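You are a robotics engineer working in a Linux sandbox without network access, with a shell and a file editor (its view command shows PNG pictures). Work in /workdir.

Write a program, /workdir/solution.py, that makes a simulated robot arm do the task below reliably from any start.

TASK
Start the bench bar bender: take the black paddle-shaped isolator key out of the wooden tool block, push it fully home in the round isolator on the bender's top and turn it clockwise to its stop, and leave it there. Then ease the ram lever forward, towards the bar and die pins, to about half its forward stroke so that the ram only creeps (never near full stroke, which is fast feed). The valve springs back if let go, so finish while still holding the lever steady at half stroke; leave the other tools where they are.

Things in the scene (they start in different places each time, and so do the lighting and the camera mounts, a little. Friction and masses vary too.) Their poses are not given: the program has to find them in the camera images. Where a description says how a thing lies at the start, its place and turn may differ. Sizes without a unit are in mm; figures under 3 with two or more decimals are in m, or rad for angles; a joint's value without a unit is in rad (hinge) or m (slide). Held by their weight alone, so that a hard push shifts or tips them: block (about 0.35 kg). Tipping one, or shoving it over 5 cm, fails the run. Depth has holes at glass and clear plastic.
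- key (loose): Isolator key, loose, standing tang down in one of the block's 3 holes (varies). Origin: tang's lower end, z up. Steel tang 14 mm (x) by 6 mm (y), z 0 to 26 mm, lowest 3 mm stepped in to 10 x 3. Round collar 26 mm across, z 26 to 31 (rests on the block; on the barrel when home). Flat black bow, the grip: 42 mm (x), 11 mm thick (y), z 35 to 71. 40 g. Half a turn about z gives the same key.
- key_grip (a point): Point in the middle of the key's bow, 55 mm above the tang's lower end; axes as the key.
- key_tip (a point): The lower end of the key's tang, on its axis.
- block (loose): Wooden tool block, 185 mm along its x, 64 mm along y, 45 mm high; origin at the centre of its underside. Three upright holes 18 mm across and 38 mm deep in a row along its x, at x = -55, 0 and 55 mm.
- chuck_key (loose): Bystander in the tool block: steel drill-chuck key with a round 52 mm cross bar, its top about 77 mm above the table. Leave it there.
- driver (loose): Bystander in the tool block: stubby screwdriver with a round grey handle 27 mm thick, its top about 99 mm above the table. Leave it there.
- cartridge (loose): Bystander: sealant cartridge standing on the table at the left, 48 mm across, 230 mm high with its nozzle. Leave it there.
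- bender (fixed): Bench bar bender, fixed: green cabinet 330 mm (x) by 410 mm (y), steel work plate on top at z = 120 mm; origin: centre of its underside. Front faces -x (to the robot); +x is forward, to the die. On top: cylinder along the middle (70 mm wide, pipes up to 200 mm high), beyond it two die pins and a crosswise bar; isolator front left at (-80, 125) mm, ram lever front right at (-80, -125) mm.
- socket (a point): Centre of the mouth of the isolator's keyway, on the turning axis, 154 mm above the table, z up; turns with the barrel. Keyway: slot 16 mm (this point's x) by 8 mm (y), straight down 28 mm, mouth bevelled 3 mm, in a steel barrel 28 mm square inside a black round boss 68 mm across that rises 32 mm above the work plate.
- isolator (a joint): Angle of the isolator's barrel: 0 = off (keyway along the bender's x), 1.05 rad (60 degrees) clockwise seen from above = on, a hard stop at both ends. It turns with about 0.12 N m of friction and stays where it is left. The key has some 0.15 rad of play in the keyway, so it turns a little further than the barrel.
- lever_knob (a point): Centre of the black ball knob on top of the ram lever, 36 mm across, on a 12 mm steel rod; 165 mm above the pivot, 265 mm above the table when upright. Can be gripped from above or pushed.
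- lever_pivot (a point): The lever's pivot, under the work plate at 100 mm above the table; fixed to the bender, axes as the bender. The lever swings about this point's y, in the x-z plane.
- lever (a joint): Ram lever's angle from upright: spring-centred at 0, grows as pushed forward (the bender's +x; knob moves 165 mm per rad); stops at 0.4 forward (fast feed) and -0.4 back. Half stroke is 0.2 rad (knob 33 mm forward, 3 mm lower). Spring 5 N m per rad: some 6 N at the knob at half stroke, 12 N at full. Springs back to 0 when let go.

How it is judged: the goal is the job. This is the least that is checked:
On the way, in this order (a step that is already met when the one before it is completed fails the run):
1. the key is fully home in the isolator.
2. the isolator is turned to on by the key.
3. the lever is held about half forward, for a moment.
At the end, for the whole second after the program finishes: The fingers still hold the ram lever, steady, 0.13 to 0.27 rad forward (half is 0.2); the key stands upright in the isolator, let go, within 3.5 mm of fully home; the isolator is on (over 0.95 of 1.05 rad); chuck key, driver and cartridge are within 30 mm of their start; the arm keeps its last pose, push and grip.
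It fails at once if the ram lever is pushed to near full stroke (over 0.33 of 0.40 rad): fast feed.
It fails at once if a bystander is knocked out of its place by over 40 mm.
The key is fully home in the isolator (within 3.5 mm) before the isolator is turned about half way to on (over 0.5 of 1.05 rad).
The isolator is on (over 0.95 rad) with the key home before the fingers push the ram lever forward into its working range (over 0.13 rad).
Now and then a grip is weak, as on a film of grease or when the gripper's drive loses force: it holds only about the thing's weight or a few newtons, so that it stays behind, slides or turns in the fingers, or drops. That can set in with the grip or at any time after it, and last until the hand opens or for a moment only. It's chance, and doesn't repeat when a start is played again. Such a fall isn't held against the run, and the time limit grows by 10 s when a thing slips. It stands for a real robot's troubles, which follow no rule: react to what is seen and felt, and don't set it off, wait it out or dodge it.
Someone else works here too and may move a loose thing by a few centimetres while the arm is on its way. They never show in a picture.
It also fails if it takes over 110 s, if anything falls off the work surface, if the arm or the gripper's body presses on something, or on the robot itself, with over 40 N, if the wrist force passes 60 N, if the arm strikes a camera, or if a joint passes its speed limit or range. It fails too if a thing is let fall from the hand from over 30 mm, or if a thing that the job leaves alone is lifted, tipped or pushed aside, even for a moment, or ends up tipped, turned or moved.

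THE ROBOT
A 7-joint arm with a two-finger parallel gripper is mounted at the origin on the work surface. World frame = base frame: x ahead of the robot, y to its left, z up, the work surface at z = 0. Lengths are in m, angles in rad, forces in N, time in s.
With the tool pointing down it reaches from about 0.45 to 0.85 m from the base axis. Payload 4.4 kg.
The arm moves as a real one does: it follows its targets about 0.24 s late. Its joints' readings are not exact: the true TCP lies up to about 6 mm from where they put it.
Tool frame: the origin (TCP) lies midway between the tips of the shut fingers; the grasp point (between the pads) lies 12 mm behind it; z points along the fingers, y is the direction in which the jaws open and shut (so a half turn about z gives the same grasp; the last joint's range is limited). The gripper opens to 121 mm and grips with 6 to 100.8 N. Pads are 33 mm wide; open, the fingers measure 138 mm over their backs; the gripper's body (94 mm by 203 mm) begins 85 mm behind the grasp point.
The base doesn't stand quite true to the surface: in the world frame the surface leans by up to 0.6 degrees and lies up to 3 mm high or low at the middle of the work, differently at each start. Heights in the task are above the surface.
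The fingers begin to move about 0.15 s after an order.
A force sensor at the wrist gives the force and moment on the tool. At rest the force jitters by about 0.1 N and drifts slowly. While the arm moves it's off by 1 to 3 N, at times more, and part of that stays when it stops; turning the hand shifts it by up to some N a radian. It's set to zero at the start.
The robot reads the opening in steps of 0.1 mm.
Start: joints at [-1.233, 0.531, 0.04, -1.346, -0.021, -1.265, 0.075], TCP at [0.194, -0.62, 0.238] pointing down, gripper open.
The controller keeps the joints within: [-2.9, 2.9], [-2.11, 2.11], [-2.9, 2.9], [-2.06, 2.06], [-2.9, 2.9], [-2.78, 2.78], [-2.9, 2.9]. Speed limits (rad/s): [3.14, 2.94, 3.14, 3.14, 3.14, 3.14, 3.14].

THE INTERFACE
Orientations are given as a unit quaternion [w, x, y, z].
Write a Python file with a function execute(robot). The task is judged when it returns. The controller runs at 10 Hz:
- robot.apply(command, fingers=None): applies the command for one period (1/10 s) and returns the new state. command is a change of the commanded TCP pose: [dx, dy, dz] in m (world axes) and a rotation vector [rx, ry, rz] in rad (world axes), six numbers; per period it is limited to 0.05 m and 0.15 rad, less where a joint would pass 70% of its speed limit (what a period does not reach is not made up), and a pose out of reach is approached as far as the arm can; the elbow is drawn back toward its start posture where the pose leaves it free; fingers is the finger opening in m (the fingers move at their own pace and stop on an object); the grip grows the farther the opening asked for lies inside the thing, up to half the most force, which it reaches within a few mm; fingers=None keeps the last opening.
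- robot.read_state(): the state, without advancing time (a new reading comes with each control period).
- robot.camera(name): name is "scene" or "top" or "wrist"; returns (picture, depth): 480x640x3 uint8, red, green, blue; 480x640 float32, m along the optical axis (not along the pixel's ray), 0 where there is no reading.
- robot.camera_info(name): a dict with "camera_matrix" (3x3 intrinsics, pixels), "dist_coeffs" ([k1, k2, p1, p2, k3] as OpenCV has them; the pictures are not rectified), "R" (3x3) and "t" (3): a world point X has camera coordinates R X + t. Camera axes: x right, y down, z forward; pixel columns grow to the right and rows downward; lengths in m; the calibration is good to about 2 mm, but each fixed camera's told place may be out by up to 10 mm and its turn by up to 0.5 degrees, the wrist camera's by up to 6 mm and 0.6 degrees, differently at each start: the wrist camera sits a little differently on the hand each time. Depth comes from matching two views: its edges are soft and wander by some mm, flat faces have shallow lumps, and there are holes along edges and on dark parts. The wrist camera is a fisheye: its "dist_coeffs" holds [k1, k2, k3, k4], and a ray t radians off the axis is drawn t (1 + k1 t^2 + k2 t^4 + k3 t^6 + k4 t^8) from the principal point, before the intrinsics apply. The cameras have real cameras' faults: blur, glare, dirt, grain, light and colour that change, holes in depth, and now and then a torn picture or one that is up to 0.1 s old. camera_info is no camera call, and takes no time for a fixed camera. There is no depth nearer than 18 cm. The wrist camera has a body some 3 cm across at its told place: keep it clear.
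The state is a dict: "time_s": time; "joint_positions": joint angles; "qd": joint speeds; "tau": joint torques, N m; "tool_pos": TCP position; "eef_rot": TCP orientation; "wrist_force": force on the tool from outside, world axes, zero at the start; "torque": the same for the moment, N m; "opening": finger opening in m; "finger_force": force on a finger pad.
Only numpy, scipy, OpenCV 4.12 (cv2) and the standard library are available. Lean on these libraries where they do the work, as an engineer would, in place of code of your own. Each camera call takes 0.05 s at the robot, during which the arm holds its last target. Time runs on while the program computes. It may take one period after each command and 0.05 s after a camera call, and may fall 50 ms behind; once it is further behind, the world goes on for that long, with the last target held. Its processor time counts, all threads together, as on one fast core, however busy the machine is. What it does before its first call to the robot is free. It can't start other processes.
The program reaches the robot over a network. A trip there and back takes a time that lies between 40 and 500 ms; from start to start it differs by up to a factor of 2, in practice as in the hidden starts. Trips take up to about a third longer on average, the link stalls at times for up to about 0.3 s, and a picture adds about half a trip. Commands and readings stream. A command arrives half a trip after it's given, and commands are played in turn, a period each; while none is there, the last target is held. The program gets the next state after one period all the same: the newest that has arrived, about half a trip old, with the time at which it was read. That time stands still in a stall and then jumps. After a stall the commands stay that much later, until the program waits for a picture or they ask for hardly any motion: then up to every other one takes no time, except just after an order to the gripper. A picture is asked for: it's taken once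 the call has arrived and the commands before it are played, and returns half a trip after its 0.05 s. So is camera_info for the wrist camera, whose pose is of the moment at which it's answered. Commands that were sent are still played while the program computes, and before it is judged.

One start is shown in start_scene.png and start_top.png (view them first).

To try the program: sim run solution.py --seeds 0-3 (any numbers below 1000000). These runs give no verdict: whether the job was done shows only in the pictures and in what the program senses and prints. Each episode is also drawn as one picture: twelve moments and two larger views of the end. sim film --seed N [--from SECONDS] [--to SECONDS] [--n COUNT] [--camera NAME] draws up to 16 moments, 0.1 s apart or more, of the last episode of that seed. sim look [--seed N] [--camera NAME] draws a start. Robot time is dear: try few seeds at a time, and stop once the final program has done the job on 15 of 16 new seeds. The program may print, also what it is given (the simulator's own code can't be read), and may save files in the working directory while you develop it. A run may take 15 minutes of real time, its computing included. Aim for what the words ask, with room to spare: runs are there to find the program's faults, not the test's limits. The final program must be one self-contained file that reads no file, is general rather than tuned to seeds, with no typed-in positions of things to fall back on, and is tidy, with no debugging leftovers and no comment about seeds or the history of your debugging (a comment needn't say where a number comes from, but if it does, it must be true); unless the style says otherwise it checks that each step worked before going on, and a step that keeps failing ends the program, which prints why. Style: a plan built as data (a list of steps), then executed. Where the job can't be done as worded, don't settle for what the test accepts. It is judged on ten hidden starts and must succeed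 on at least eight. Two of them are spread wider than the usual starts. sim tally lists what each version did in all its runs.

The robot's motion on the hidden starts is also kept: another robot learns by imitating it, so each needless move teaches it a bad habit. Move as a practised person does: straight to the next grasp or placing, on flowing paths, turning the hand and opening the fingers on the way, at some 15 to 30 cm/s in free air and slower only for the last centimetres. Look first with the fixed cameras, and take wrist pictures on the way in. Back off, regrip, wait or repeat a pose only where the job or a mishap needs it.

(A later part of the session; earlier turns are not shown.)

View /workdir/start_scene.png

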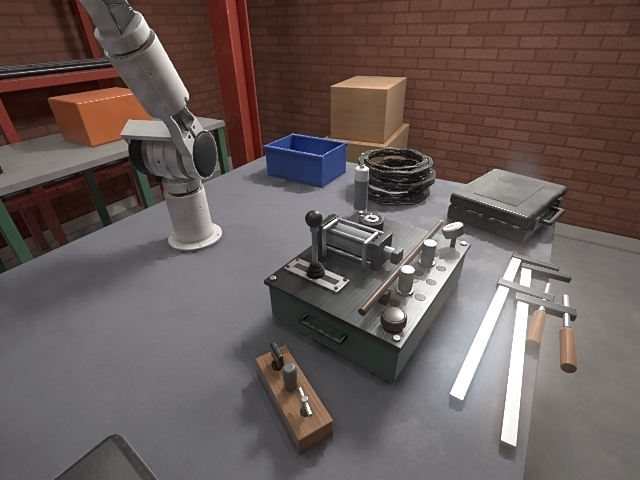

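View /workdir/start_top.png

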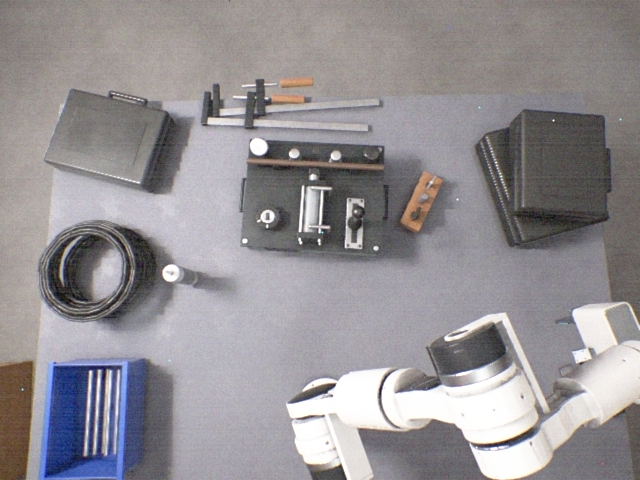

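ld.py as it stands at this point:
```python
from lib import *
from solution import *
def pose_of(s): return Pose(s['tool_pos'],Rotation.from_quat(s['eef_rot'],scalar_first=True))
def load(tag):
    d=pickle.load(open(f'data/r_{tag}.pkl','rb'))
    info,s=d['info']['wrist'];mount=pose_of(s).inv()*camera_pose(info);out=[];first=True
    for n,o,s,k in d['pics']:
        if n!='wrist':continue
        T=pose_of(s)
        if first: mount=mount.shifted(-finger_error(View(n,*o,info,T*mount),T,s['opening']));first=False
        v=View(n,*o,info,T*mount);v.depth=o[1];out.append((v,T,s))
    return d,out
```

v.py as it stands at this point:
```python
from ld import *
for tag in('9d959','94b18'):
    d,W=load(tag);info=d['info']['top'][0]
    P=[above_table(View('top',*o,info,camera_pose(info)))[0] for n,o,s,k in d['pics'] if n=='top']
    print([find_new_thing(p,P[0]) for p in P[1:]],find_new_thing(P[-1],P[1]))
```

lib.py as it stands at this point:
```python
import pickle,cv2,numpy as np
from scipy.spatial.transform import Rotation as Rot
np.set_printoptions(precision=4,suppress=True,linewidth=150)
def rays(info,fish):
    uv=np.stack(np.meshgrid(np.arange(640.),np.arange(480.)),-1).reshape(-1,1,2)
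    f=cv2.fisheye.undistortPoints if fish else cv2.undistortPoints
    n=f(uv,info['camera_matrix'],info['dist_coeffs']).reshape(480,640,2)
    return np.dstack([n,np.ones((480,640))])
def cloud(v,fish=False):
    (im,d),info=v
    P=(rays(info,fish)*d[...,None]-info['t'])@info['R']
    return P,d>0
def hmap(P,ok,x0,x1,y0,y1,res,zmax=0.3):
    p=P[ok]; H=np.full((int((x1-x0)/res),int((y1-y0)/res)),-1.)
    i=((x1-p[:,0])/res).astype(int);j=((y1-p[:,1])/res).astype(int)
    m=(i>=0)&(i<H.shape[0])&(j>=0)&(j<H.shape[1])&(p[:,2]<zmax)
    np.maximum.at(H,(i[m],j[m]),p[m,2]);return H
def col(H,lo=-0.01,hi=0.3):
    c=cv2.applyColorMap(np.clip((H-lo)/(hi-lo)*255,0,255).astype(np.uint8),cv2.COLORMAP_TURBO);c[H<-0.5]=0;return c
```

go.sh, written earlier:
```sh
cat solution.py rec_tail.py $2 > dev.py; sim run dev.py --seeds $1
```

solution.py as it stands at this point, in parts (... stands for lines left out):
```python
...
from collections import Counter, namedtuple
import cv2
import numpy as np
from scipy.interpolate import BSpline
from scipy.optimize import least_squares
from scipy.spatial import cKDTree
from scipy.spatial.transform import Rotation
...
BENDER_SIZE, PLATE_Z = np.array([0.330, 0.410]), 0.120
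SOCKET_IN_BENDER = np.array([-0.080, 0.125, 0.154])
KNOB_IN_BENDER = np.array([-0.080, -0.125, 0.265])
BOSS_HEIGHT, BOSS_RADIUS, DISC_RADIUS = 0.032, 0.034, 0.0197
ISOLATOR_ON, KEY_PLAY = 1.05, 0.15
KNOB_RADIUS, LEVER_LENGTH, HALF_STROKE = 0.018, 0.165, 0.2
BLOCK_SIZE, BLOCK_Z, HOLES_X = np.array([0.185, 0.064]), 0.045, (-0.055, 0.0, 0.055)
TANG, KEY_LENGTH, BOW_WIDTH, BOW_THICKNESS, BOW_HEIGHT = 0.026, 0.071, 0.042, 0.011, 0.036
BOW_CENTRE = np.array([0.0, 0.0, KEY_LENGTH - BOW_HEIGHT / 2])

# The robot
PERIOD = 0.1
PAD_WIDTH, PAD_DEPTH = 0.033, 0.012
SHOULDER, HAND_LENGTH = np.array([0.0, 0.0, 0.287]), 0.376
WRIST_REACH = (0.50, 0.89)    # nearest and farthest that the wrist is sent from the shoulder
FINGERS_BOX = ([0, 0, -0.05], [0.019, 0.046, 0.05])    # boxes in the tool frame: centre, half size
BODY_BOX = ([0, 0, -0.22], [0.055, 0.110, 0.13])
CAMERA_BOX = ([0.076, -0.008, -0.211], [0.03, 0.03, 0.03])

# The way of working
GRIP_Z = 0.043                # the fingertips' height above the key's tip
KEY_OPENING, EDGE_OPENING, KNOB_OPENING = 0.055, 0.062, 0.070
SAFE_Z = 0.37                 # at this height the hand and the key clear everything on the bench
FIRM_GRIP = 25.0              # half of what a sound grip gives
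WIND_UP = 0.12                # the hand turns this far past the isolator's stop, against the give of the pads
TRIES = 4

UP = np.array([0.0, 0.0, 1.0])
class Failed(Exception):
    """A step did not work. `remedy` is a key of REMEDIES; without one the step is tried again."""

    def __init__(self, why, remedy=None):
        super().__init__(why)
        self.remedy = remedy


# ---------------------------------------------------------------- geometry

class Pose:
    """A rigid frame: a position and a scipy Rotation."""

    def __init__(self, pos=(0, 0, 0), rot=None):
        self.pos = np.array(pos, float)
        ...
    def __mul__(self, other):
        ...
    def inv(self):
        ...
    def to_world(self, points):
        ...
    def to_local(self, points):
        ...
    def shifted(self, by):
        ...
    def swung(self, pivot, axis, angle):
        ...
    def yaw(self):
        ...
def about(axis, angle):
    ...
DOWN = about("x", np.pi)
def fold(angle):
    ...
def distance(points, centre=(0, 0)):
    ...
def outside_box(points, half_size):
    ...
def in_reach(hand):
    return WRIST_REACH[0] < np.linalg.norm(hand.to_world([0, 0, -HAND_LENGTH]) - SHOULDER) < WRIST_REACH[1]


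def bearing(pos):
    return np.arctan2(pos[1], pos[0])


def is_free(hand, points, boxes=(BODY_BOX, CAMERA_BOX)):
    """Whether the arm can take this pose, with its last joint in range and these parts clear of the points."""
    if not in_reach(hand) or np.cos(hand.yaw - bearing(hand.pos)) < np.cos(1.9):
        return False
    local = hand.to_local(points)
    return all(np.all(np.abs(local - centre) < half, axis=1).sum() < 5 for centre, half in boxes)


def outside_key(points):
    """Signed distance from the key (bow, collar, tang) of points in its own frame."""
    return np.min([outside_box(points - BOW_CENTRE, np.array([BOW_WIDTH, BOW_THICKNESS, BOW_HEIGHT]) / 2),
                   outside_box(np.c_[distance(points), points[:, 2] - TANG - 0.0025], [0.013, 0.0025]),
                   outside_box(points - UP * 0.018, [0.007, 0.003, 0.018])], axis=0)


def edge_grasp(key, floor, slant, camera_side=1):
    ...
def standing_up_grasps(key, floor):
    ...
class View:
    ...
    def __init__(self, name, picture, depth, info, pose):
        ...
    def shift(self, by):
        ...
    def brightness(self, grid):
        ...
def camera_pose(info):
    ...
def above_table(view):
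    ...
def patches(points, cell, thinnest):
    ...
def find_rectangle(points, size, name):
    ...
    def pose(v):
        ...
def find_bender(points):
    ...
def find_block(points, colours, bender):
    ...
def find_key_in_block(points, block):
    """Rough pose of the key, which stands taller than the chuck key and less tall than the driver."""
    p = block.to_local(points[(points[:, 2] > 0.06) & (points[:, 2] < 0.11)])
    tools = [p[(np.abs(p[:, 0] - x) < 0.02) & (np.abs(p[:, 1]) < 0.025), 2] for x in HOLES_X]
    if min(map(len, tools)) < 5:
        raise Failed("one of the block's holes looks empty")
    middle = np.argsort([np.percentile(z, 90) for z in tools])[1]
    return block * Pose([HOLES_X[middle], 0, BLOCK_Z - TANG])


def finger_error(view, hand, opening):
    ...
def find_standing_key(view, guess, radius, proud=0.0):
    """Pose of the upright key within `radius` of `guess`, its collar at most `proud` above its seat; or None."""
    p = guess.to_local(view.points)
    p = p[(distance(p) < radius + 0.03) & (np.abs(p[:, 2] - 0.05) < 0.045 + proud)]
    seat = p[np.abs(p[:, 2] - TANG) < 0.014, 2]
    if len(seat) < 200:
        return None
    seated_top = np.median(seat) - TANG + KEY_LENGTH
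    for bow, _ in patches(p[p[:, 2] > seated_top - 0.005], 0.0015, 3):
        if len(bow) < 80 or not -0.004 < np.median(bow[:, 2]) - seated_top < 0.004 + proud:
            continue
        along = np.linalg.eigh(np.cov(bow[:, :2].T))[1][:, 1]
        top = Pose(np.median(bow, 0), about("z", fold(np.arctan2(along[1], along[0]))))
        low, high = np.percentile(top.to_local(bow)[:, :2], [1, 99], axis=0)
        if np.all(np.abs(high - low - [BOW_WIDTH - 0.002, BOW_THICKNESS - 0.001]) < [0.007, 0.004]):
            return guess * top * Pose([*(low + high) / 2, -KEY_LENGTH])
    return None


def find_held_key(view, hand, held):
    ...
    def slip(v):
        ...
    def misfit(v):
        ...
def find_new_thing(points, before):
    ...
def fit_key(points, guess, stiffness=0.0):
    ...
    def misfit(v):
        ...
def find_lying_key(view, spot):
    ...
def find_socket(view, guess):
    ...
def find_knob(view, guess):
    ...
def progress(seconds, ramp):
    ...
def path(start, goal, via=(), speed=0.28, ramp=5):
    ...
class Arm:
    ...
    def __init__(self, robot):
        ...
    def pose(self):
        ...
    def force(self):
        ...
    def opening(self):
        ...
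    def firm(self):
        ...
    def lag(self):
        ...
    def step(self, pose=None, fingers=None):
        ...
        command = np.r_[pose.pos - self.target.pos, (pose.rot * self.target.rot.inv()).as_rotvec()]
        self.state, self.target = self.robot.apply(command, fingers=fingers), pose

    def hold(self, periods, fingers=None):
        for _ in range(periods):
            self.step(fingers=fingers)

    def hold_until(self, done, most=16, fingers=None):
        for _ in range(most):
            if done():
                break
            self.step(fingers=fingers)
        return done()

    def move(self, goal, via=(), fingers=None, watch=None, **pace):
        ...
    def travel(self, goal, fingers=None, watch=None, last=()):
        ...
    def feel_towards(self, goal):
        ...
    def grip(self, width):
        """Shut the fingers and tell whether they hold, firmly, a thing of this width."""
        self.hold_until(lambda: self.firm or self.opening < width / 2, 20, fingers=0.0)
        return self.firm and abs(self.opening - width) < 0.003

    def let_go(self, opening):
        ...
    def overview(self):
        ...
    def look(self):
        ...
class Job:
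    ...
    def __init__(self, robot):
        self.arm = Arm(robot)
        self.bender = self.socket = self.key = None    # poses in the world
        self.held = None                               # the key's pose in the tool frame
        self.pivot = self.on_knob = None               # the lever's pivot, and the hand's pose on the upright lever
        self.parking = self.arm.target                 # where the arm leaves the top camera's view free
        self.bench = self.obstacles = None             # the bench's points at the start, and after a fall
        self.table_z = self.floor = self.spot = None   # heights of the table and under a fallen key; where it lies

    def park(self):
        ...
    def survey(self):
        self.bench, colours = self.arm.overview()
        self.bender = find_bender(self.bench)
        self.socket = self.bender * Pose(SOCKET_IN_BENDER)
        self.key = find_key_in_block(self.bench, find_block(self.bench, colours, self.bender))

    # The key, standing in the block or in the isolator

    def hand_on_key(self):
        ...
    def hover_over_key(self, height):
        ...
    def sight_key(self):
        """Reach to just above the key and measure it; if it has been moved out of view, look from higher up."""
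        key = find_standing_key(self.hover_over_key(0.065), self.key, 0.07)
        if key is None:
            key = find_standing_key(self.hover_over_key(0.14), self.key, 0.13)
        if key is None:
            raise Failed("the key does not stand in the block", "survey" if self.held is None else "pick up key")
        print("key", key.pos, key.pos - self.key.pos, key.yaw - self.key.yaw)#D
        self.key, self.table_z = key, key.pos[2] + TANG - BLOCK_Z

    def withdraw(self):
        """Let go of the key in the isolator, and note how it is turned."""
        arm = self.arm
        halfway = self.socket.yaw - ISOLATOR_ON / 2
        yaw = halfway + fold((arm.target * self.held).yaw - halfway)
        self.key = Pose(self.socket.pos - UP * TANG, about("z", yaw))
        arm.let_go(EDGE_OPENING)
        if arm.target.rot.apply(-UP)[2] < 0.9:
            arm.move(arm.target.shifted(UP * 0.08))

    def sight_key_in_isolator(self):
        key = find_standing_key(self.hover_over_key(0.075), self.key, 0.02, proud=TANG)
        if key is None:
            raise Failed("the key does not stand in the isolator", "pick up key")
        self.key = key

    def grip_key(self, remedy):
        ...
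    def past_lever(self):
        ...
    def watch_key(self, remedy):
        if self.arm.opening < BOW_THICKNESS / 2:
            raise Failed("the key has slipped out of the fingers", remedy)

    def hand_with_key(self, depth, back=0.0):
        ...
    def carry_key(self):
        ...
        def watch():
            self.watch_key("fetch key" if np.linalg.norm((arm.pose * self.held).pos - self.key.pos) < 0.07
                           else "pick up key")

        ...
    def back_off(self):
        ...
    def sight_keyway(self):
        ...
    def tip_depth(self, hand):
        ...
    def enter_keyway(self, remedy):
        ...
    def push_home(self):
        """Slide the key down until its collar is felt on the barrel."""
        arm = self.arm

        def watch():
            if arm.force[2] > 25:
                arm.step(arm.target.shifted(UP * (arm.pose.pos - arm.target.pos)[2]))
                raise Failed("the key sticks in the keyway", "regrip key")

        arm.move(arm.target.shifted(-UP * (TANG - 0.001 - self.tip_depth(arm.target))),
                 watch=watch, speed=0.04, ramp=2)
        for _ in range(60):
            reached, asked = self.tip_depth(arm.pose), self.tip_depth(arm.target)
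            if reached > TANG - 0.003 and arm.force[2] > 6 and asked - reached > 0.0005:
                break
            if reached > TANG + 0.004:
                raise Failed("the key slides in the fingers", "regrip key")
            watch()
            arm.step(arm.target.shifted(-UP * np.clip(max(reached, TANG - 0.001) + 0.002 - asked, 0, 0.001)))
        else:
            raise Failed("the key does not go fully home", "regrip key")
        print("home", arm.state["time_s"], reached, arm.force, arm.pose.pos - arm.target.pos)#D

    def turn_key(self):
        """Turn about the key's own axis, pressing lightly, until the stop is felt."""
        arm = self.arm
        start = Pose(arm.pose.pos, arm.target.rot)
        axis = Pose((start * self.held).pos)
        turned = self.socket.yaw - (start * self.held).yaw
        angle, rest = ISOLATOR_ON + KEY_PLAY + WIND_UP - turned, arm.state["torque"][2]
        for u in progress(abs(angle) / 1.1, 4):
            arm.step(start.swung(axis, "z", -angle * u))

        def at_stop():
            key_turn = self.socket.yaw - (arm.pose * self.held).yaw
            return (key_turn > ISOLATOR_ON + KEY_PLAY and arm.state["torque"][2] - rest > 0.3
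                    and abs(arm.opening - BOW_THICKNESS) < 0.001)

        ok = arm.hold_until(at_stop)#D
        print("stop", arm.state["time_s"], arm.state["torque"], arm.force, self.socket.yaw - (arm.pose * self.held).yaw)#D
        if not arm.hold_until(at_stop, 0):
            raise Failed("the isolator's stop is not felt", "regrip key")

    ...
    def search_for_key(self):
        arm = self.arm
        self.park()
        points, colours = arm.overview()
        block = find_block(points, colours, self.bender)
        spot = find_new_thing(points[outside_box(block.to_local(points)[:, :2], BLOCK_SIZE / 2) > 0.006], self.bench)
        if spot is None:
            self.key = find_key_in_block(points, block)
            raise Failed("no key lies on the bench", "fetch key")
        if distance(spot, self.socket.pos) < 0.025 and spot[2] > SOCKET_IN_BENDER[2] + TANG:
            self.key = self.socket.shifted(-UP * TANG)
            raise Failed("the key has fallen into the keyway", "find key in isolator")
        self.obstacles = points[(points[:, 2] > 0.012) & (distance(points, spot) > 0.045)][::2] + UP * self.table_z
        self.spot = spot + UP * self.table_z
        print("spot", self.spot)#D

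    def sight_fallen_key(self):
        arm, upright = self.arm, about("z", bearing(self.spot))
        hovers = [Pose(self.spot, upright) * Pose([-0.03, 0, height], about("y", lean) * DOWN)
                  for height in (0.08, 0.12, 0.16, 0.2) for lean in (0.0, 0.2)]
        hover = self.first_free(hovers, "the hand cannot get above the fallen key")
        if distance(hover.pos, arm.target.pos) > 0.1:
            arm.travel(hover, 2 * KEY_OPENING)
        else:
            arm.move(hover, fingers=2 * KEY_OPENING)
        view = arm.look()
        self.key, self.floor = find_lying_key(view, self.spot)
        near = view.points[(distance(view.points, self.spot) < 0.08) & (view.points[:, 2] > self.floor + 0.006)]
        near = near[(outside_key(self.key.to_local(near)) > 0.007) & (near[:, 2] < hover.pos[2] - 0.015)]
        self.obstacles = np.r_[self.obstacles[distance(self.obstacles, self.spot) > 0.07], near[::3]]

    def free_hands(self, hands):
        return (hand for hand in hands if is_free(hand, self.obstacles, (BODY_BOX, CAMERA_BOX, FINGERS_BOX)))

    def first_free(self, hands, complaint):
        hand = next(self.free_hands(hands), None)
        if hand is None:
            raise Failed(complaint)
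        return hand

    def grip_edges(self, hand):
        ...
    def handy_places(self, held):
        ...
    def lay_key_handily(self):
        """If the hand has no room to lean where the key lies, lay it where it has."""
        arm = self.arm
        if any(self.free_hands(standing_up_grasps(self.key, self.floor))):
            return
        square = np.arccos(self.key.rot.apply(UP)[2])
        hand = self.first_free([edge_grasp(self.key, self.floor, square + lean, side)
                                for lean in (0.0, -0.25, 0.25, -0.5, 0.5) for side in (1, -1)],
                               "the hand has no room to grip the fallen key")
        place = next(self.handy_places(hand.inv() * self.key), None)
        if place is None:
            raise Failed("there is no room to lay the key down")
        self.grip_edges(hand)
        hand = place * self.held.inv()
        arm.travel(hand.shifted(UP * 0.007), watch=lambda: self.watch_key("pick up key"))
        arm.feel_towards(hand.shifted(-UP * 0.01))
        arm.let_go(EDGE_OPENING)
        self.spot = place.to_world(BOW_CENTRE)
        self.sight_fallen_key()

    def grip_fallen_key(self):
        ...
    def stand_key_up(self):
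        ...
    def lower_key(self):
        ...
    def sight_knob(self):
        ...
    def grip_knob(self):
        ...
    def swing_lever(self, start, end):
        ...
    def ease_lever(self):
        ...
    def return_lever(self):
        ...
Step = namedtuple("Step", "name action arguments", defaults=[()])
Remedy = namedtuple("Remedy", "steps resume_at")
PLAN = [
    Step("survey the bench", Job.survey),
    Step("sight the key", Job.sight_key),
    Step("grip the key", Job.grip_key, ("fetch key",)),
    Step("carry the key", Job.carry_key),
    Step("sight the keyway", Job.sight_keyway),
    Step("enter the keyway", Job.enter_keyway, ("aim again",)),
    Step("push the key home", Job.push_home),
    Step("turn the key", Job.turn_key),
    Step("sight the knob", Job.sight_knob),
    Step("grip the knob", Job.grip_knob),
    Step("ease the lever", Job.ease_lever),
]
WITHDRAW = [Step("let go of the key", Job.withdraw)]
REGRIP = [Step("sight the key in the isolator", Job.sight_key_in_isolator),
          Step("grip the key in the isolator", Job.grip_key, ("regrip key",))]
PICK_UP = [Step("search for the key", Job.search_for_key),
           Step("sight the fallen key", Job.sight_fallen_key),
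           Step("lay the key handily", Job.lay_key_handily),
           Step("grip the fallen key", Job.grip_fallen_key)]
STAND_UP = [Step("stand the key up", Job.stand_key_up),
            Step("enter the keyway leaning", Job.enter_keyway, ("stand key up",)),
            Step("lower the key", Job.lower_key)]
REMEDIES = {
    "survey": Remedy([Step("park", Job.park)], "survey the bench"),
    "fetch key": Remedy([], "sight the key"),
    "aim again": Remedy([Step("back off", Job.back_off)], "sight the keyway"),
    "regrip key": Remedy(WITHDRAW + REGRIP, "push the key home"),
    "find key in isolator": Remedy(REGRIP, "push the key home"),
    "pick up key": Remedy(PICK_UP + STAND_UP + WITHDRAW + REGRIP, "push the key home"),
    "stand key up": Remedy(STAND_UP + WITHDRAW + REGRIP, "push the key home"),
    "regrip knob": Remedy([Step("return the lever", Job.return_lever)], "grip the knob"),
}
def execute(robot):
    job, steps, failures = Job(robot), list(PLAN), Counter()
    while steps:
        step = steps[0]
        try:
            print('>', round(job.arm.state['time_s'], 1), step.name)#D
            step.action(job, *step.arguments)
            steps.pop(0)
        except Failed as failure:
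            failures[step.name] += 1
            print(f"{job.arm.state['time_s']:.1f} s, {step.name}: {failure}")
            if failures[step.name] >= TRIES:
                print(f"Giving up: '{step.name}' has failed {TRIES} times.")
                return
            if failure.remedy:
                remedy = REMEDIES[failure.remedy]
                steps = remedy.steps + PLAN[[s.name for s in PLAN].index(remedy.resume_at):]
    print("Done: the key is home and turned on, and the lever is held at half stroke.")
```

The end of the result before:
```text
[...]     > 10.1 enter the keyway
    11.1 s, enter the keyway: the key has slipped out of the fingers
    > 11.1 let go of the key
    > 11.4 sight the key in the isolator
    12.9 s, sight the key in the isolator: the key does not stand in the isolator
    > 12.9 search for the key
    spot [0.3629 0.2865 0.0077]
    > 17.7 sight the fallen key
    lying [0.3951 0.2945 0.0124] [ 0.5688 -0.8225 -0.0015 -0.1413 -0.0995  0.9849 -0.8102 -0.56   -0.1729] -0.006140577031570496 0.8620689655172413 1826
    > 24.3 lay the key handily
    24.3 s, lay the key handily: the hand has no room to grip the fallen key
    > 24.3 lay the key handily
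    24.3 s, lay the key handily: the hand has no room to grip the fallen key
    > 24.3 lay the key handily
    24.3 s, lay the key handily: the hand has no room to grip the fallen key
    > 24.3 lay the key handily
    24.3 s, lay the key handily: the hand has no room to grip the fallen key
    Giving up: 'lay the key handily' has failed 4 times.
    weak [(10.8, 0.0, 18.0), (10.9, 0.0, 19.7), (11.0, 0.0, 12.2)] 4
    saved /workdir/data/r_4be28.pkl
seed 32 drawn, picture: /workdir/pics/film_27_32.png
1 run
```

```bash
cd /workdir; cat > v.py <<'E'
from ld import *
rows=[]
for tag in('025fc','4be28'):
    d,W=load(tag);info=d['info']['top'][0]
    tops=[o for n,o,s,k in d['pics'] if n=='top']
    rows.append(np.hstack([cv2.resize(tops[1][0][130:370,170:490,::-1],None,fx=2,fy=2,interpolation=cv2.INTER_CUBIC),W[-1][0].picture[...,::-1]]))
cv2.imwrite('a.png',np.vstack(rows))
E
python3 v.py; sim film --seed 31 --from 7.2 --to 8.7 --n 12;  sim film --seed 32 --from 10.4 --to 11.9 --n 12
```

View /workdir/a.png

```text
picture: /workdir/pics/part_0_31.png
picture: /workdir/pics/part_1_32.png
```

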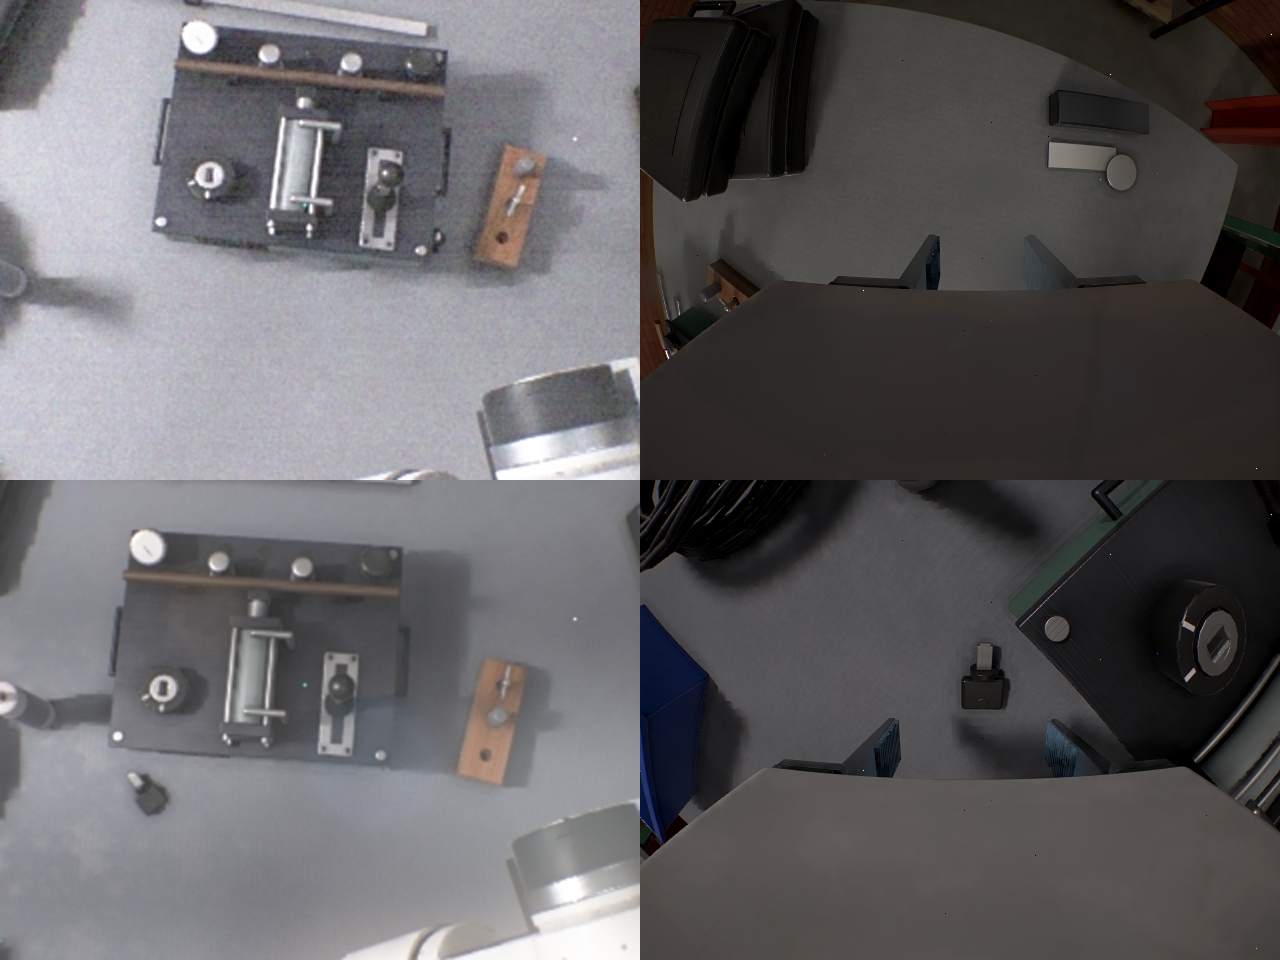

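```bash
cd /workdir; python3 - <<'E'
s=open('solution.py').read()
def rep(a,b):
    global s
    assert s.count(a)==1,(s.count(a),a)
    s=s.replace(a,b)
rep("WRIST_REACH = (0.50, 0.89) ","WRIST_REACH = (0.495, 0.89)")
rep("[0.055, 0.110, 0.13]","[0.051, 0.106, 0.127]")
rep('''# ---------------------------------------------------------------- geometry''','''class Hopeless(Failed):
    """A step cannot work, however often it is tried."""


# ---------------------------------------------------------------- geometry''')
rep("raise Failed(complaint)","raise Hopeless(complaint)")
rep('raise Failed("there is no room to lay','raise Hopeless("there is no room to lay')
rep('''            if failures[step.name] >= TRIES:
                print(f"Giving up: '{step.name}' has failed {TRIES} times.")''','''            if failures[step.name] >= TRIES or isinstance(failure, Hopeless):
                print(f"Giving up at '{step.name}': the job is not done.")''')
rep('''        self.park()
        points, colours = arm.overview()
        block = find_block(points, colours, self.bender)
        spot = find_new_thing(points[outside_box(block.to_local(points)[:, :2], BLOCK_SIZE / 2) > 0.006], self.bench)
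''','''        last_near = arm.pose.pos
        self.park()
        points, colours = arm.overview()
        block = find_block(points, colours, self.bender)
        off_block = outside_box(block.to_local(points)[:, :2], BLOCK_SIZE / 2) > 0.006
        spot = find_new_thing(points[off_block & (distance(points, last_near) < 0.35)], self.bench)
''')
rep('''        near = view.points[(distance(view.points, self.spot) < 0.08)''','''        seen_at = self.key.to_world([0, 0, 0.045])
        self.obstacles[:, :2] += np.clip(seen_at - self.spot, -0.015, 0.015)[:2]
        self.spot = seen_at
        near = view.points[(distance(view.points, self.spot) < 0.08)''')
rep("self.spot = place.to_world(BOW_CENTRE)","self.spot = place.to_world([0, 0, 0.045])")
rep("for lean in (0.0, -0.25, 0.25, -0.5, 0.5) for side","for lean in sorted(np.linspace(-0.7, 0.7, 29), key=abs) for side")
open('solution.py','w').write(s)
E
(cat hook_drop.py; echo "DROP_N=9") > h1.py; sh go.sh 3 h1.py | grep -v -E "^    (look|knob)|printed"
```

```text
seed 3: ran (66.27 s, 1.3 s of it while the program computed)
  peaks (forces smoothed over 0.04 s; joint_speed as a share of its limit): {'wrist_N': 24.08, 'joint_speed': 0.56}
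    > 0.0 survey the bench
    > 0.0 sight the key
    key [ 0.377  -0.4065  0.0064] [ 0.0026  0.011  -0.0126] -0.008842593597098158
    > 3.0 grip the key
    > 5.3 carry the key
    7.0 s, carry the key: the key has slipped out of the fingers
    > 7.0 search for the key
    spot [ 0.3981 -0.262   0.0027]
    > 10.4 sight the fallen key
    lying [ 0.3898 -0.2945  0.0064] [-0.9681  0.2504 -0.005   0.0373  0.1641  0.9857  0.2477  0.9541 -0.1682] -0.011302890835710122 0.9558823529411765 1900
    > 15.5 lay the key handily
    lying [ 0.5759 -0.2364  0.0088] [ 0.949   0.3151  0.0075  0.0514 -0.1782  0.9826  0.311  -0.9322 -0.1853] -0.009885530345425029 0.9330985915492958 1703
    > 31.2 grip the fallen key
    > 37.3 stand the key up
    socket [ 0.0002  0.0113 -0.0097] [-0.0002 -0.0002  0.    ] 1.0
    edge held 2006 [ 0.0005  0.0008 -0.0017] [ 0.0031  0.0034 -0.0052]
    > 44.7 enter the keyway leaning
    > 46.2 lower the key
    > 48.7 let go of the key
    > 49.8 sight the key in the isolator
    > 53.3 grip the key in the isolator
    > 55.0 push the key home
    home 55.4333 0.02538762254036847 [-0.347   0.3704  6.9813] [0.0001 0.0003 0.0006]
    > 55.4 turn the key
    stop 57.5 [-0.5995  1.3649  0.4832] [-5.1116 -2.9877 12.3047] 1.2880703340555475
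    > 57.5 sight the knob
    > 60.6 grip the knob
    > 62.2 ease the lever
    lever 0.19433347051165653 [-4.6083  1.7235  1.8071] 0.034768 50.400251001119614
    Done: the key is home and turned on, and the lever is held at half stroke.
    weak [(6.6, 0.0, 12.0), (6.7, 0.0, 17.7), (6.8, 0.0, 19.7)] 5
    saved /workdir/data/r_03f65.pkl
seed 3 drawn, picture: /workdir/pics/film_28_3.png
1 run
```

View /workdir/pics/film_28_3.png

```bash
cd /workdir; python3 - <<'E'
from lib import *
d=pickle.load(open('data/r_03f65.pkl','rb'))
Q=np.array([s['joint_positions'] for c,f,s in d['log']]);print(Q.min(0),Q.max(0))
E
sim tally
```

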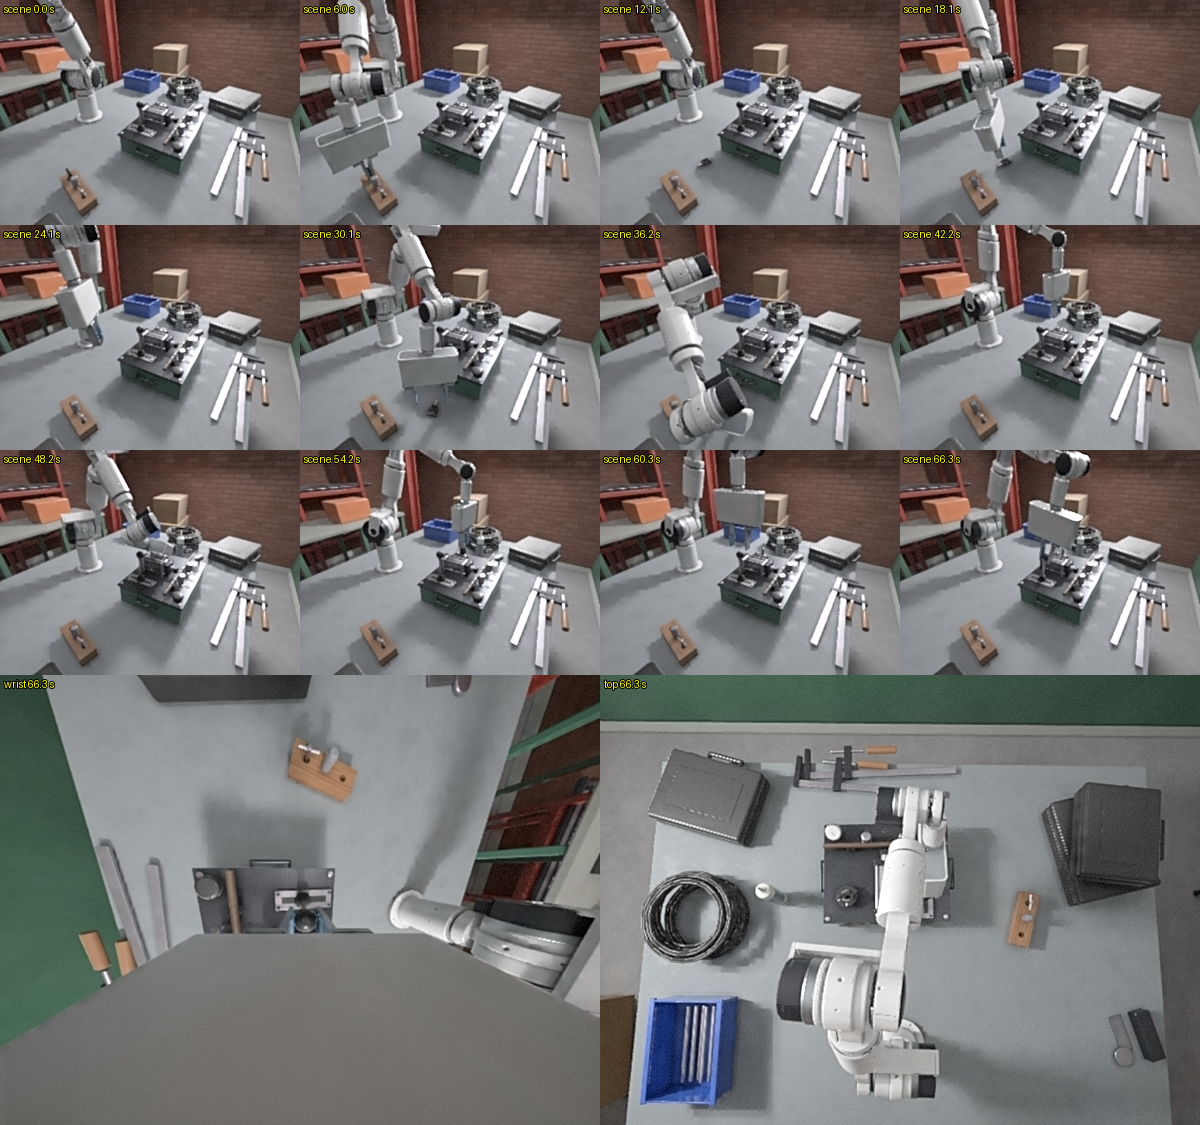

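```text
[-1.2327  0.0495 -0.325  -2.0285 -0.0982 -2.0432 -2.4403] [ 0.6373  1.1838  0.4222 -0.6894  0.9568 -0.577   1.6396]
version 1, grab.py: 6 runs, on seeds 0-5; peak wrist force 0 N, highest fall 0 mm, largest shift of a thing to be left alone 0 mm
version 2, ex_run.py: 3 runs, on seeds 3-5; peak wrist force 1 N, highest fall 0 mm, largest shift of a thing to be left alone 0 mm
version 3, dev.py: 2 runs, on seeds 3-4; peak wrist force 49 N, highest fall 0 mm, largest shift of a thing to be left alone 0 mm
version 4, dev.py: 4 runs, on seeds 10-13; peak wrist force 21 N, highest fall 0 mm, largest shift of a thing to be left alone 0 mm
version 5, dev.py: 8 runs, on seeds 20-27; peak wrist force 24 N, highest fall 0 mm, largest shift of a thing to be left alone 0 mm
version 6, dev.py: 2 runs, on seeds 30-31; peak wrist force 6 N, highest fall 226 mm, largest shift of a thing to be left alone 0 mm
version 7, dev.py: 1 runs, on seeds 31; peak wrist force 5 N, highest fall 74 mm, largest shift of a thing to be left alone 0 mm
version 8, dev.py: 1 runs, on seeds 32; peak wrist force 6 N, highest fall 97 mm, largest shift of a thing to be left alone 0 mm
version 9, dev.py: 1 runs, on seeds 3; peak wrist force 24 N, highest fall 97 mm, largest shift of a thing to be left alone 1 mm
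The program as it stands hasn't run.
```

```bash
cd /workdir; cat > h2.py <<'E'
def _probe(job):
    arm=job.arm
    arm.step(Pose(arm.pose.pos+UP*0.001,arm.target.rot))
    for o in (0.008,0.009,0.0095,0.0105,0.010):
        arm.hold(8,o); print(o,arm.opening,arm.state['finger_force'])
    for i in range(30):
        if arm.force[2]>40: break
        arm.step(arm.target.shifted(-UP*0.0003)); print(round(arm.pose.pos[2]*1e3,1),arm.force.round(1),round(arm.state['finger_force'],1))
    raise Hopeless('probe')
PLAN[7]=Step('probe',_probe)
E
sh go.sh 11 h2.py | grep -v -E "^    (look|knob|>)|printed"
```

```text
seed 11: ran (20.74 s, 0.32 s of it while the program computed)
  peaks (forces smoothed over 0.04 s; joint_speed as a share of its limit): {'wrist_N': 56.45, 'joint_speed': 0.18}
    key [ 0.5006 -0.3776  0.0078] [ 0.0144  0.0015 -0.0112] 0.0022771224609283713
    socket [ 0.009   0.0033 -0.012 ] [-0.0002 -0.0001  0.    ] 1.0
    held [-0.0011  0.0011  0.0034] 340 0.9706744868035191
    home 12.5417 0.025682933530006252 [-0.9099 -0.1221  7.0948] [0.0001 0.0004 0.0013]
    0.008 0.010812 50.399903655052185
    0.009 0.010812 50.4003381729126
    0.0095 0.010812 50.40002703666687
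    0.0105 0.010918 18.77628117799759
    0.01 0.010918 37.54938304424286
    158.7 [ 0.6  0.  -0.5] 37.5
    158.7 [ 0.4  0.1 -0.3] 37.5
    158.7 [ 0.4  0.1 -0.4] 37.5
    158.8 [ 0.4  0.2 -0.4] 37.5
    158.7 [ 0.5  0.1 -0.4] 37.5
    158.6 [ 0.5  0.2 -0.1] 37.5
    158.5 [-0.1  0.1  2.4] 37.6
    158.4 [-0.4  0.2  4.9] 37.6
    158.4 [-1.3  0.1  8.2] 37.6
    158.4 [-1.8  0.1 10.8] 37.6
    158.3 [-1.5 -0.3 13. ] 37.6
    158.3 [-2.2 -0.1 14.7] 37.6
    158.3 [-3.1 -0.2 17.7] 37.6
    158.3 [-3.7 -0.3 20.1] 37.6
    158.3 [-4.4 -0.3 23. ] 37.6
    158.2 [-4.1 -0.4 24.3] 37.6
    158.2 [-5.5 -0.6 27.7] 37.6
    158.2 [-6.2 -0.7 30.2] 37.6
    158.2 [-6.9 -0.8 33.4] 37.6
    158.2 [-6.9 -0.8 33.4] 37.6
    158.1 [-8.5 -0.7 38.2] 37.6
    158.1 [-9.2 -0.8 41.1] 37.6
    18.8 s, probe: probe
    Giving up at 'probe': the job is not done.
    weak [] 0
    saved /workdir/data/r_2d6c0.pkl
seed 11 drawn, picture: /workdir/pics/film_29_11.png
1 run
```

```bash
cd /workdir; python3 - <<'E'
s=open('solution.py').read()
def rep(a,b):
    global s
    assert s.count(a)==1,(s.count(a),a)
    s=s.replace(a,b)
a=s.index('        """Slide the key down until');b=s.index('        print("home"')
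s=s[:a]+'''        """Slide the key down until its collar is felt on the barrel.

        The grip is light meanwhile, so that a key that meets something early slides in the fingers.
        """
        arm = self.arm

        def watch():
            if arm.force[2] > 12 and self.tip_depth(arm.pose) < TANG - 0.003:
                raise Failed("the key stops short of where it should", "regrip key")

        arm.move(arm.target.shifted(-UP * (TANG - 0.001 - self.tip_depth(arm.target))),
                 fingers=min(arm.opening, BOW_THICKNESS - 0.0002) - 0.00015, watch=watch, speed=0.04, ramp=2)
        for _ in range(60):
            reached, asked = self.tip_depth(arm.pose), self.tip_depth(arm.target)
            if reached > TANG - 0.003 and arm.force[2] > 6 and asked - reached > 0.0005:
                print("home", arm.state["time_s"], reached, arm.force, arm.state["finger_force"])#D
                return
            if reached > TANG + 0.003:
                break
            watch()
            arm.step(arm.target.shifted(-UP * np.clip(max(reached, TANG - 0.001) + 0.002 - asked, 0, 0.001)))
        raise Failed("the key's collar is not felt on the barrel", "regrip key")
'''+s[s.index("\n",b)+1:]
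rep('"""Turn about the key\'s own axis, pressing lightly, until the stop is felt."""','"""Grip firmly and turn about the key\'s own axis until the stop is felt."""')
rep('arm.step(start.swung(axis, "z", -angle * u))','arm.step(start.swung(axis, "z", -angle * u), fingers=0.0)')
rep("def hold_until(self, done, most=16,","def hold_until(self, done, most=22,")
rep("""        self.hold_until(lambda: self.firm or self.opening < width / 2, 20, fingers=0.0)
        return self.firm and abs""","""        self.hold_until(lambda: self.opening < width + 0.003, fingers=0.0)
        return self.hold_until(lambda: self.firm, 7, fingers=0.0) and abs""")
rep("""        return (hand for hand in hands if is_free(hand, self.obstacles, (BODY_BOX, CAMERA_BOX, FINGERS_BOX)))
""","""        scene_camera = camera_pose(self.arm.robot.camera_info("scene")).pos
        return (hand for hand in hands if is_free(hand, self.obstacles, scene_camera))
""")
a=s.index("def is_free");b=s.index("def outside_key")
s=s[:a]+'''def is_free(hand, points, scene_camera):
    """Whether the arm can take this pose with its last joint in range, clear of the points and of the camera."""
    if (not in_reach(hand) or np.cos(hand.yaw - bearing(hand.pos)) < np.cos(1.9)
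            or distance(hand.to_world(-UP * HAND_LENGTH), scene_camera) < 0.22):
        return False
    local = hand.to_local(points)
    return all(np.all(np.abs(local - centre) < half, axis=1).sum() < 5 for centre, half in HAND_BOXES)


'''+s[b:]
a=s.index("FINGERS_BOX =");b=s.index("\n# The way of working")
s=s[:a]+'''HAND_BOXES = [                # centre and half size in the tool frame, with a margin
    ([0, 0, -0.05], [0.019, 0.046, 0.05]),            # fingers, opened for the bow's edges
    ([0, 0, -0.22], [0.051, 0.106, 0.127]),           # body
    ([0.076, -0.008, -0.211], [0.03, 0.03, 0.03]),    # wrist camera
]
'''+s[b:]
open('solution.py','w').write(s)
E
cat > h2.py <<'E'
# test only: wrong first guess of the key, key left behind, 9 mm bad aim, weak turn, weak knob grip
_fk=find_key_in_block
def find_key_in_block(*a): return _fk(*a).shifted([0.0,-0.04,0])
_fs=find_socket;_n=[0]
def find_socket(*a):
    _n[0]+=1; return _fs(*a).shifted([0,0.010*(_n[0]==1),0])
_ph={'name':None,'k':0,'seen':Counter()}
def _wrap(st):
    def f(job,*a):
        _ph['name']=st.name;_ph['k']=0;_ph['seen'][st.name]+=1
        return st.action(job,*a)
    return st._replace(action=f)
PLAN[:]=map(_wrap,PLAN)
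for _r in REMEDIES.values(): _r.steps[:]=map(_wrap,_r.steps)
def _hook(s,c,f):
    _ph['k']+=1;n,k=_ph['name'],_ph['k']
    if _ph['seen'][n]==1:
        if n=='carry the key': return c,(0.014 if k<7 else 0.0)
        if n=='turn the key' and k>8: return c,0.022
        if n=='ease the lever' and k>8: return c,0.05
    return c,f
E
sh go.sh 40 h2.py | grep -v -E "^    (look|knob)|printed"
cat > h3.py <<'E'
# test only: key falls 10+ mm in the keyway, then the grip returns; wrong first guess of the key
_fk=find_key_in_block
def find_key_in_block(*a): return _fk(*a).shifted([-0.035,0.025,0])
_fh=find_held_key
def find_held_key(*a): return _fh(*a)
_ph=Job.push_home;_n=[0]
def _push(job):
    _n[0]+=1
    if _n[0]==1:
        job.arm.move(job.arm.target.shifted(-UP*0.008),speed=0.04,ramp=2);job.arm.hold(4);job.arm.hold(4,0.013);job.arm.hold(8,0.0)
    return _ph(job)
PLAN[6]=PLAN[6]._replace(action=_push)
E
sh go.sh 41 h3.py | grep -v -E "^    (look|knob)|printed"
```

```text
seed 40: ran (14.73 s, 0.61 s of it while the program computed)
  peaks (forces smoothed over 0.04 s; joint_speed as a share of its limit): {'wrist_N': 7.36, 'joint_speed': 0.18}
    > 0.0 survey the bench
    > 0.0 sight the key
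    key [ 0.5415 -0.3022  0.0136] [ 0.0147  0.0536 -0.0054] -0.10479285756232315
    > 5.5 grip the key
    > 7.9 carry the key
    9.0 s, carry the key: the key has slipped out of the fingers
    > 9.0 search for the key
    spot [ 0.7637 -0.5201  0.0982]
    > 12.4 sight the fallen key
    12.4 s, sight the fallen key: the hand cannot get above the fallen key
    Giving up at 'sight the fallen key': the job is not done.
    weak [(8.4, 0.0, 13.7), (8.5, 0.0, 14.0), (8.6, 0.0, 14.0)] 7
    saved /workdir/data/r_0d69f.pkl
seed 40 drawn, picture: /workdir/pics/film_30_40.png
1 run
seed 41: ran (34.11 s, 1.11 s of it while the program computed)
  peaks (forces smoothed over 0.04 s; joint_speed as a share of its limit): {'wrist_N': 25.27, 'joint_speed': 0.32}
    > 0.0 survey the bench
    > 0.0 sight the key
    key [ 0.4845 -0.2744  0.0189] [ 0.0447 -0.0252 -0.0001] 0.09843298725629701
    > 4.6 grip the key
    > 6.9 carry the key
    7.8 s, carry the key: the key has slipped out of the fingers
    > 7.8 sight the key
    key [ 0.4842 -0.2729  0.0185] [-0.0003  0.0015 -0.0003] -0.011776637168510296
    > 9.6 grip the key
    > 11.2 carry the key
    > 14.1 sight the keyway
    socket [ 0.0065  0.0002 -0.0044] [-0.     -0.0002  0.    ] 1.0
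    held [-0.0009  0.0006  0.0057] 273 0.9671532846715328
    > 14.9 enter the keyway
    > 16.6 push the key home
    19.3 s, push the key home: the key stops short of where it should
    > 19.3 let go of the key
    > 19.6 sight the key in the isolator
    > 21.2 grip the key in the isolator
    > 22.8 push the key home
    home 23.8333 0.025725072552170145 [-0.616  -2.0786 10.138 ] 14.731914103031158
    > 23.8 turn the key
    stop 25.8333 [-0.8449 -0.0661  0.4532] [ 0.1226 -2.8316  2.3601] 1.2885611256924148
    > 25.8 sight the knob
    > 28.9 grip the knob
    > 30.4 ease the lever
    lever 0.19575814728396465 [-5.2538 -1.1115 -4.7331] 0.034768 50.40009252727032
    Done: the key is home and turned on, and the lever is held at half stroke.
    weak [(7.4, 1.4, 11.0), (7.5, 1.4, 11.0), (7.6, 1.4, 11.0)] 5
    saved /workdir/data/r_9b3ef.pkl
seed 41 drawn, picture: /workdir/pics/film_31_41.png
1 run
```

```bash
cd /workdir; python3 - <<'E'
s=open('solution.py').read()
def rep(a,b):
    global s
    assert s.count(a)==1,(s.count(a),a)
    s=s.replace(a,b)
rep('''    """Rough pose of the key, which stands taller than the chuck key and less tall than the driver."""''',
'''    """Rough pose of the key, which is taller than the chuck key and less tall than the driver; None if it is out."""''')
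rep('''        raise Failed("one of the block's holes looks empty")''','''        return None''')
rep("np.abs(p[:, 0] - x) < 0.02) & (np.abs(p[:, 1]) < 0.025), 2]","np.abs(p[:, 0] - x) < 0.017) & (np.abs(p[:, 1]) < 0.025), 2]")
rep('''find_block(self.bench, colours, self.bender))
''','''find_block(self.bench, colours, self.bender))
        if self.key is None:
            raise Failed("one of the block's holes looks empty")
''')
a=s.index("        key = find_standing_key(self.hover_over_key(0.065)");b=s.index("    def withdraw")
s=s[:a]+'''        untouched = self.held is None
        for height, radius in ((0.065, 0.07), (0.14, 0.13)):
            key = find_standing_key(self.hover_over_key(height), self.key, radius, proud=0.0 if untouched else 0.015)
            if key is not None:
                break
        else:
            raise Failed("the key is not seen standing in the block", "survey" if untouched else "pick up key")
        print("key", key.pos, key.pos - self.key.pos, key.yaw - self.key.yaw)#D
        self.key = key
        if untouched:
            self.table_z = key.pos[2] + TANG - BLOCK_Z

'''+s[b:]
rep('''            self.watch_key("fetch key" if np.linalg.norm((arm.pose * self.held).pos - self.key.pos) < 0.07
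                           else "pick up key")
''','''            self.watch_key("fetch key" if distance(arm.pose.pos, self.key.pos) < 0.03 else "pick up key")
''')
a=s.index("        spot = find_new_thing(points[off_block");b=s.index("        if distance(spot, self.socket.pos) < 0.025")
s=s[:a]+'''        on_bender = outside_box(self.bender.to_local(points)[:, :2], BENDER_SIZE / 2) < 0
        where = off_block & (on_bender | (points[:, 2] < 0.04)) & (distance(points, last_near) < 0.35)
        spot = find_new_thing(points[where], self.bench)
        if spot is None:
            key = find_key_in_block(points, block)
            if key is None:
                raise Failed("the key is nowhere to be seen")
            self.key = key
            raise Failed("the key has fallen back into the block", "fetch key")
'''+s[b:]
rep('''        last_near = arm.pose.pos
        self.park()
''','''        self.park()
''')
rep("distance(points, last_near)","distance(points, self.spot)")
rep('''        if self.arm.opening < BOW_THICKNESS / 2:
''','''        self.spot = self.arm.pose.pos
        if self.arm.opening < BOW_THICKNESS / 2:
''')
rep("        self.key = key\n        if untouched:","        self.key, self.spot = key, key.pos\n        if untouched:")
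rep("# heights of the table and under a fallen key; where it lies","# heights of the table and under a fallen key; its last place")
open('solution.py','w').write(s)
E
sh go.sh 40 h2.py | grep -v -E "^    (look|knob)|printed"
```

```text
seed 40: ran (46.95 s, 0.38 s of it while the program computed)
  peaks (forces smoothed over 0.04 s; joint_speed as a share of its limit): {'wrist_N': 29.28, 'joint_speed': 0.32}
    > 0.0 survey the bench
    > 0.0 sight the key
    key [ 0.5413 -0.302   0.0156] [ 0.0145  0.0538 -0.0034] -0.053055212393538
    > 5.2 grip the key
    > 7.6 carry the key
    8.7 s, carry the key: the key has slipped out of the fingers
    > 8.7 sight the key
    key [ 0.5421 -0.3014  0.0141] [ 0.0008  0.0006 -0.0015] -0.019892752729530783
    > 10.7 grip the key
    > 12.4 carry the key
    > 15.6 sight the keyway
    socket [ 0.0081  0.0144 -0.0073] [-0.0003  0.      0.    ] 1.0
    held [-0.0006  0.0007 -0.0257] 303 0.9703947368421053
    > 16.4 enter the keyway
    18.0 s, enter the keyway: the key's tang does not enter the keyway
    > 18.0 back off
    > 19.1 sight the keyway
    socket [ 0.0014 -0.0106  0.0006] [-0.0004 -0.0006  0.    ] 0.9791666666666666
    held [-0.0002  0.      0.0244] 231 0.9870689655172413
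    > 19.9 enter the keyway
    > 21.6 push the key home
    home 23.15 0.02609571702493202 [-1.771  -0.13    6.4895] 13.556541055440903
    > 23.1 turn the key
    stop 26.9417 [ 0.9984 -0.2814  0.1276] [ 1.4603  3.4577 -3.1899] 1.3192970483299842
    26.9 s, turn the key: the isolator's stop is not felt
    > 26.9 let go of the key
    > 27.3 sight the key in the isolator
    > 28.8 grip the key in the isolator
    > 30.5 push the key home
    home 31.8333 0.02675919615075964 [-4.3964 -2.1585  8.4645] 15.768336653709412
    > 31.8 turn the key
    stop 33.1167 [-0.5228  1.5539  0.4712] [-5.2423 -2.2372  3.6612] 1.2780950733552756
    > 33.1 sight the knob
    > 36.2 grip the knob
    > 37.9 ease the lever
    lever 0.19776238793758846 [-4.3575  0.6541 -3.329 ] 0.050032 2.008485272526741
    40.0 s, ease the lever: the knob has slipped in the fingers
    > 40.0 return the lever
    > 42.1 grip the knob
    > 43.3 ease the lever
    lever 0.19503237801087472 [-5.4913 -0.3039 -3.2099] 0.034768 50.400027707219124
    Done: the key is home and turned on, and the lever is held at half stroke.
    weak [(8.1, 0.0, 13.5), (8.2, 0.0, 14.0), (8.3, 0.0, 14.0)] 54
    saved /workdir/data/r_1d124.pkl
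seed 40 drawn, picture: /workdir/pics/film_32_40.png
1 run
```

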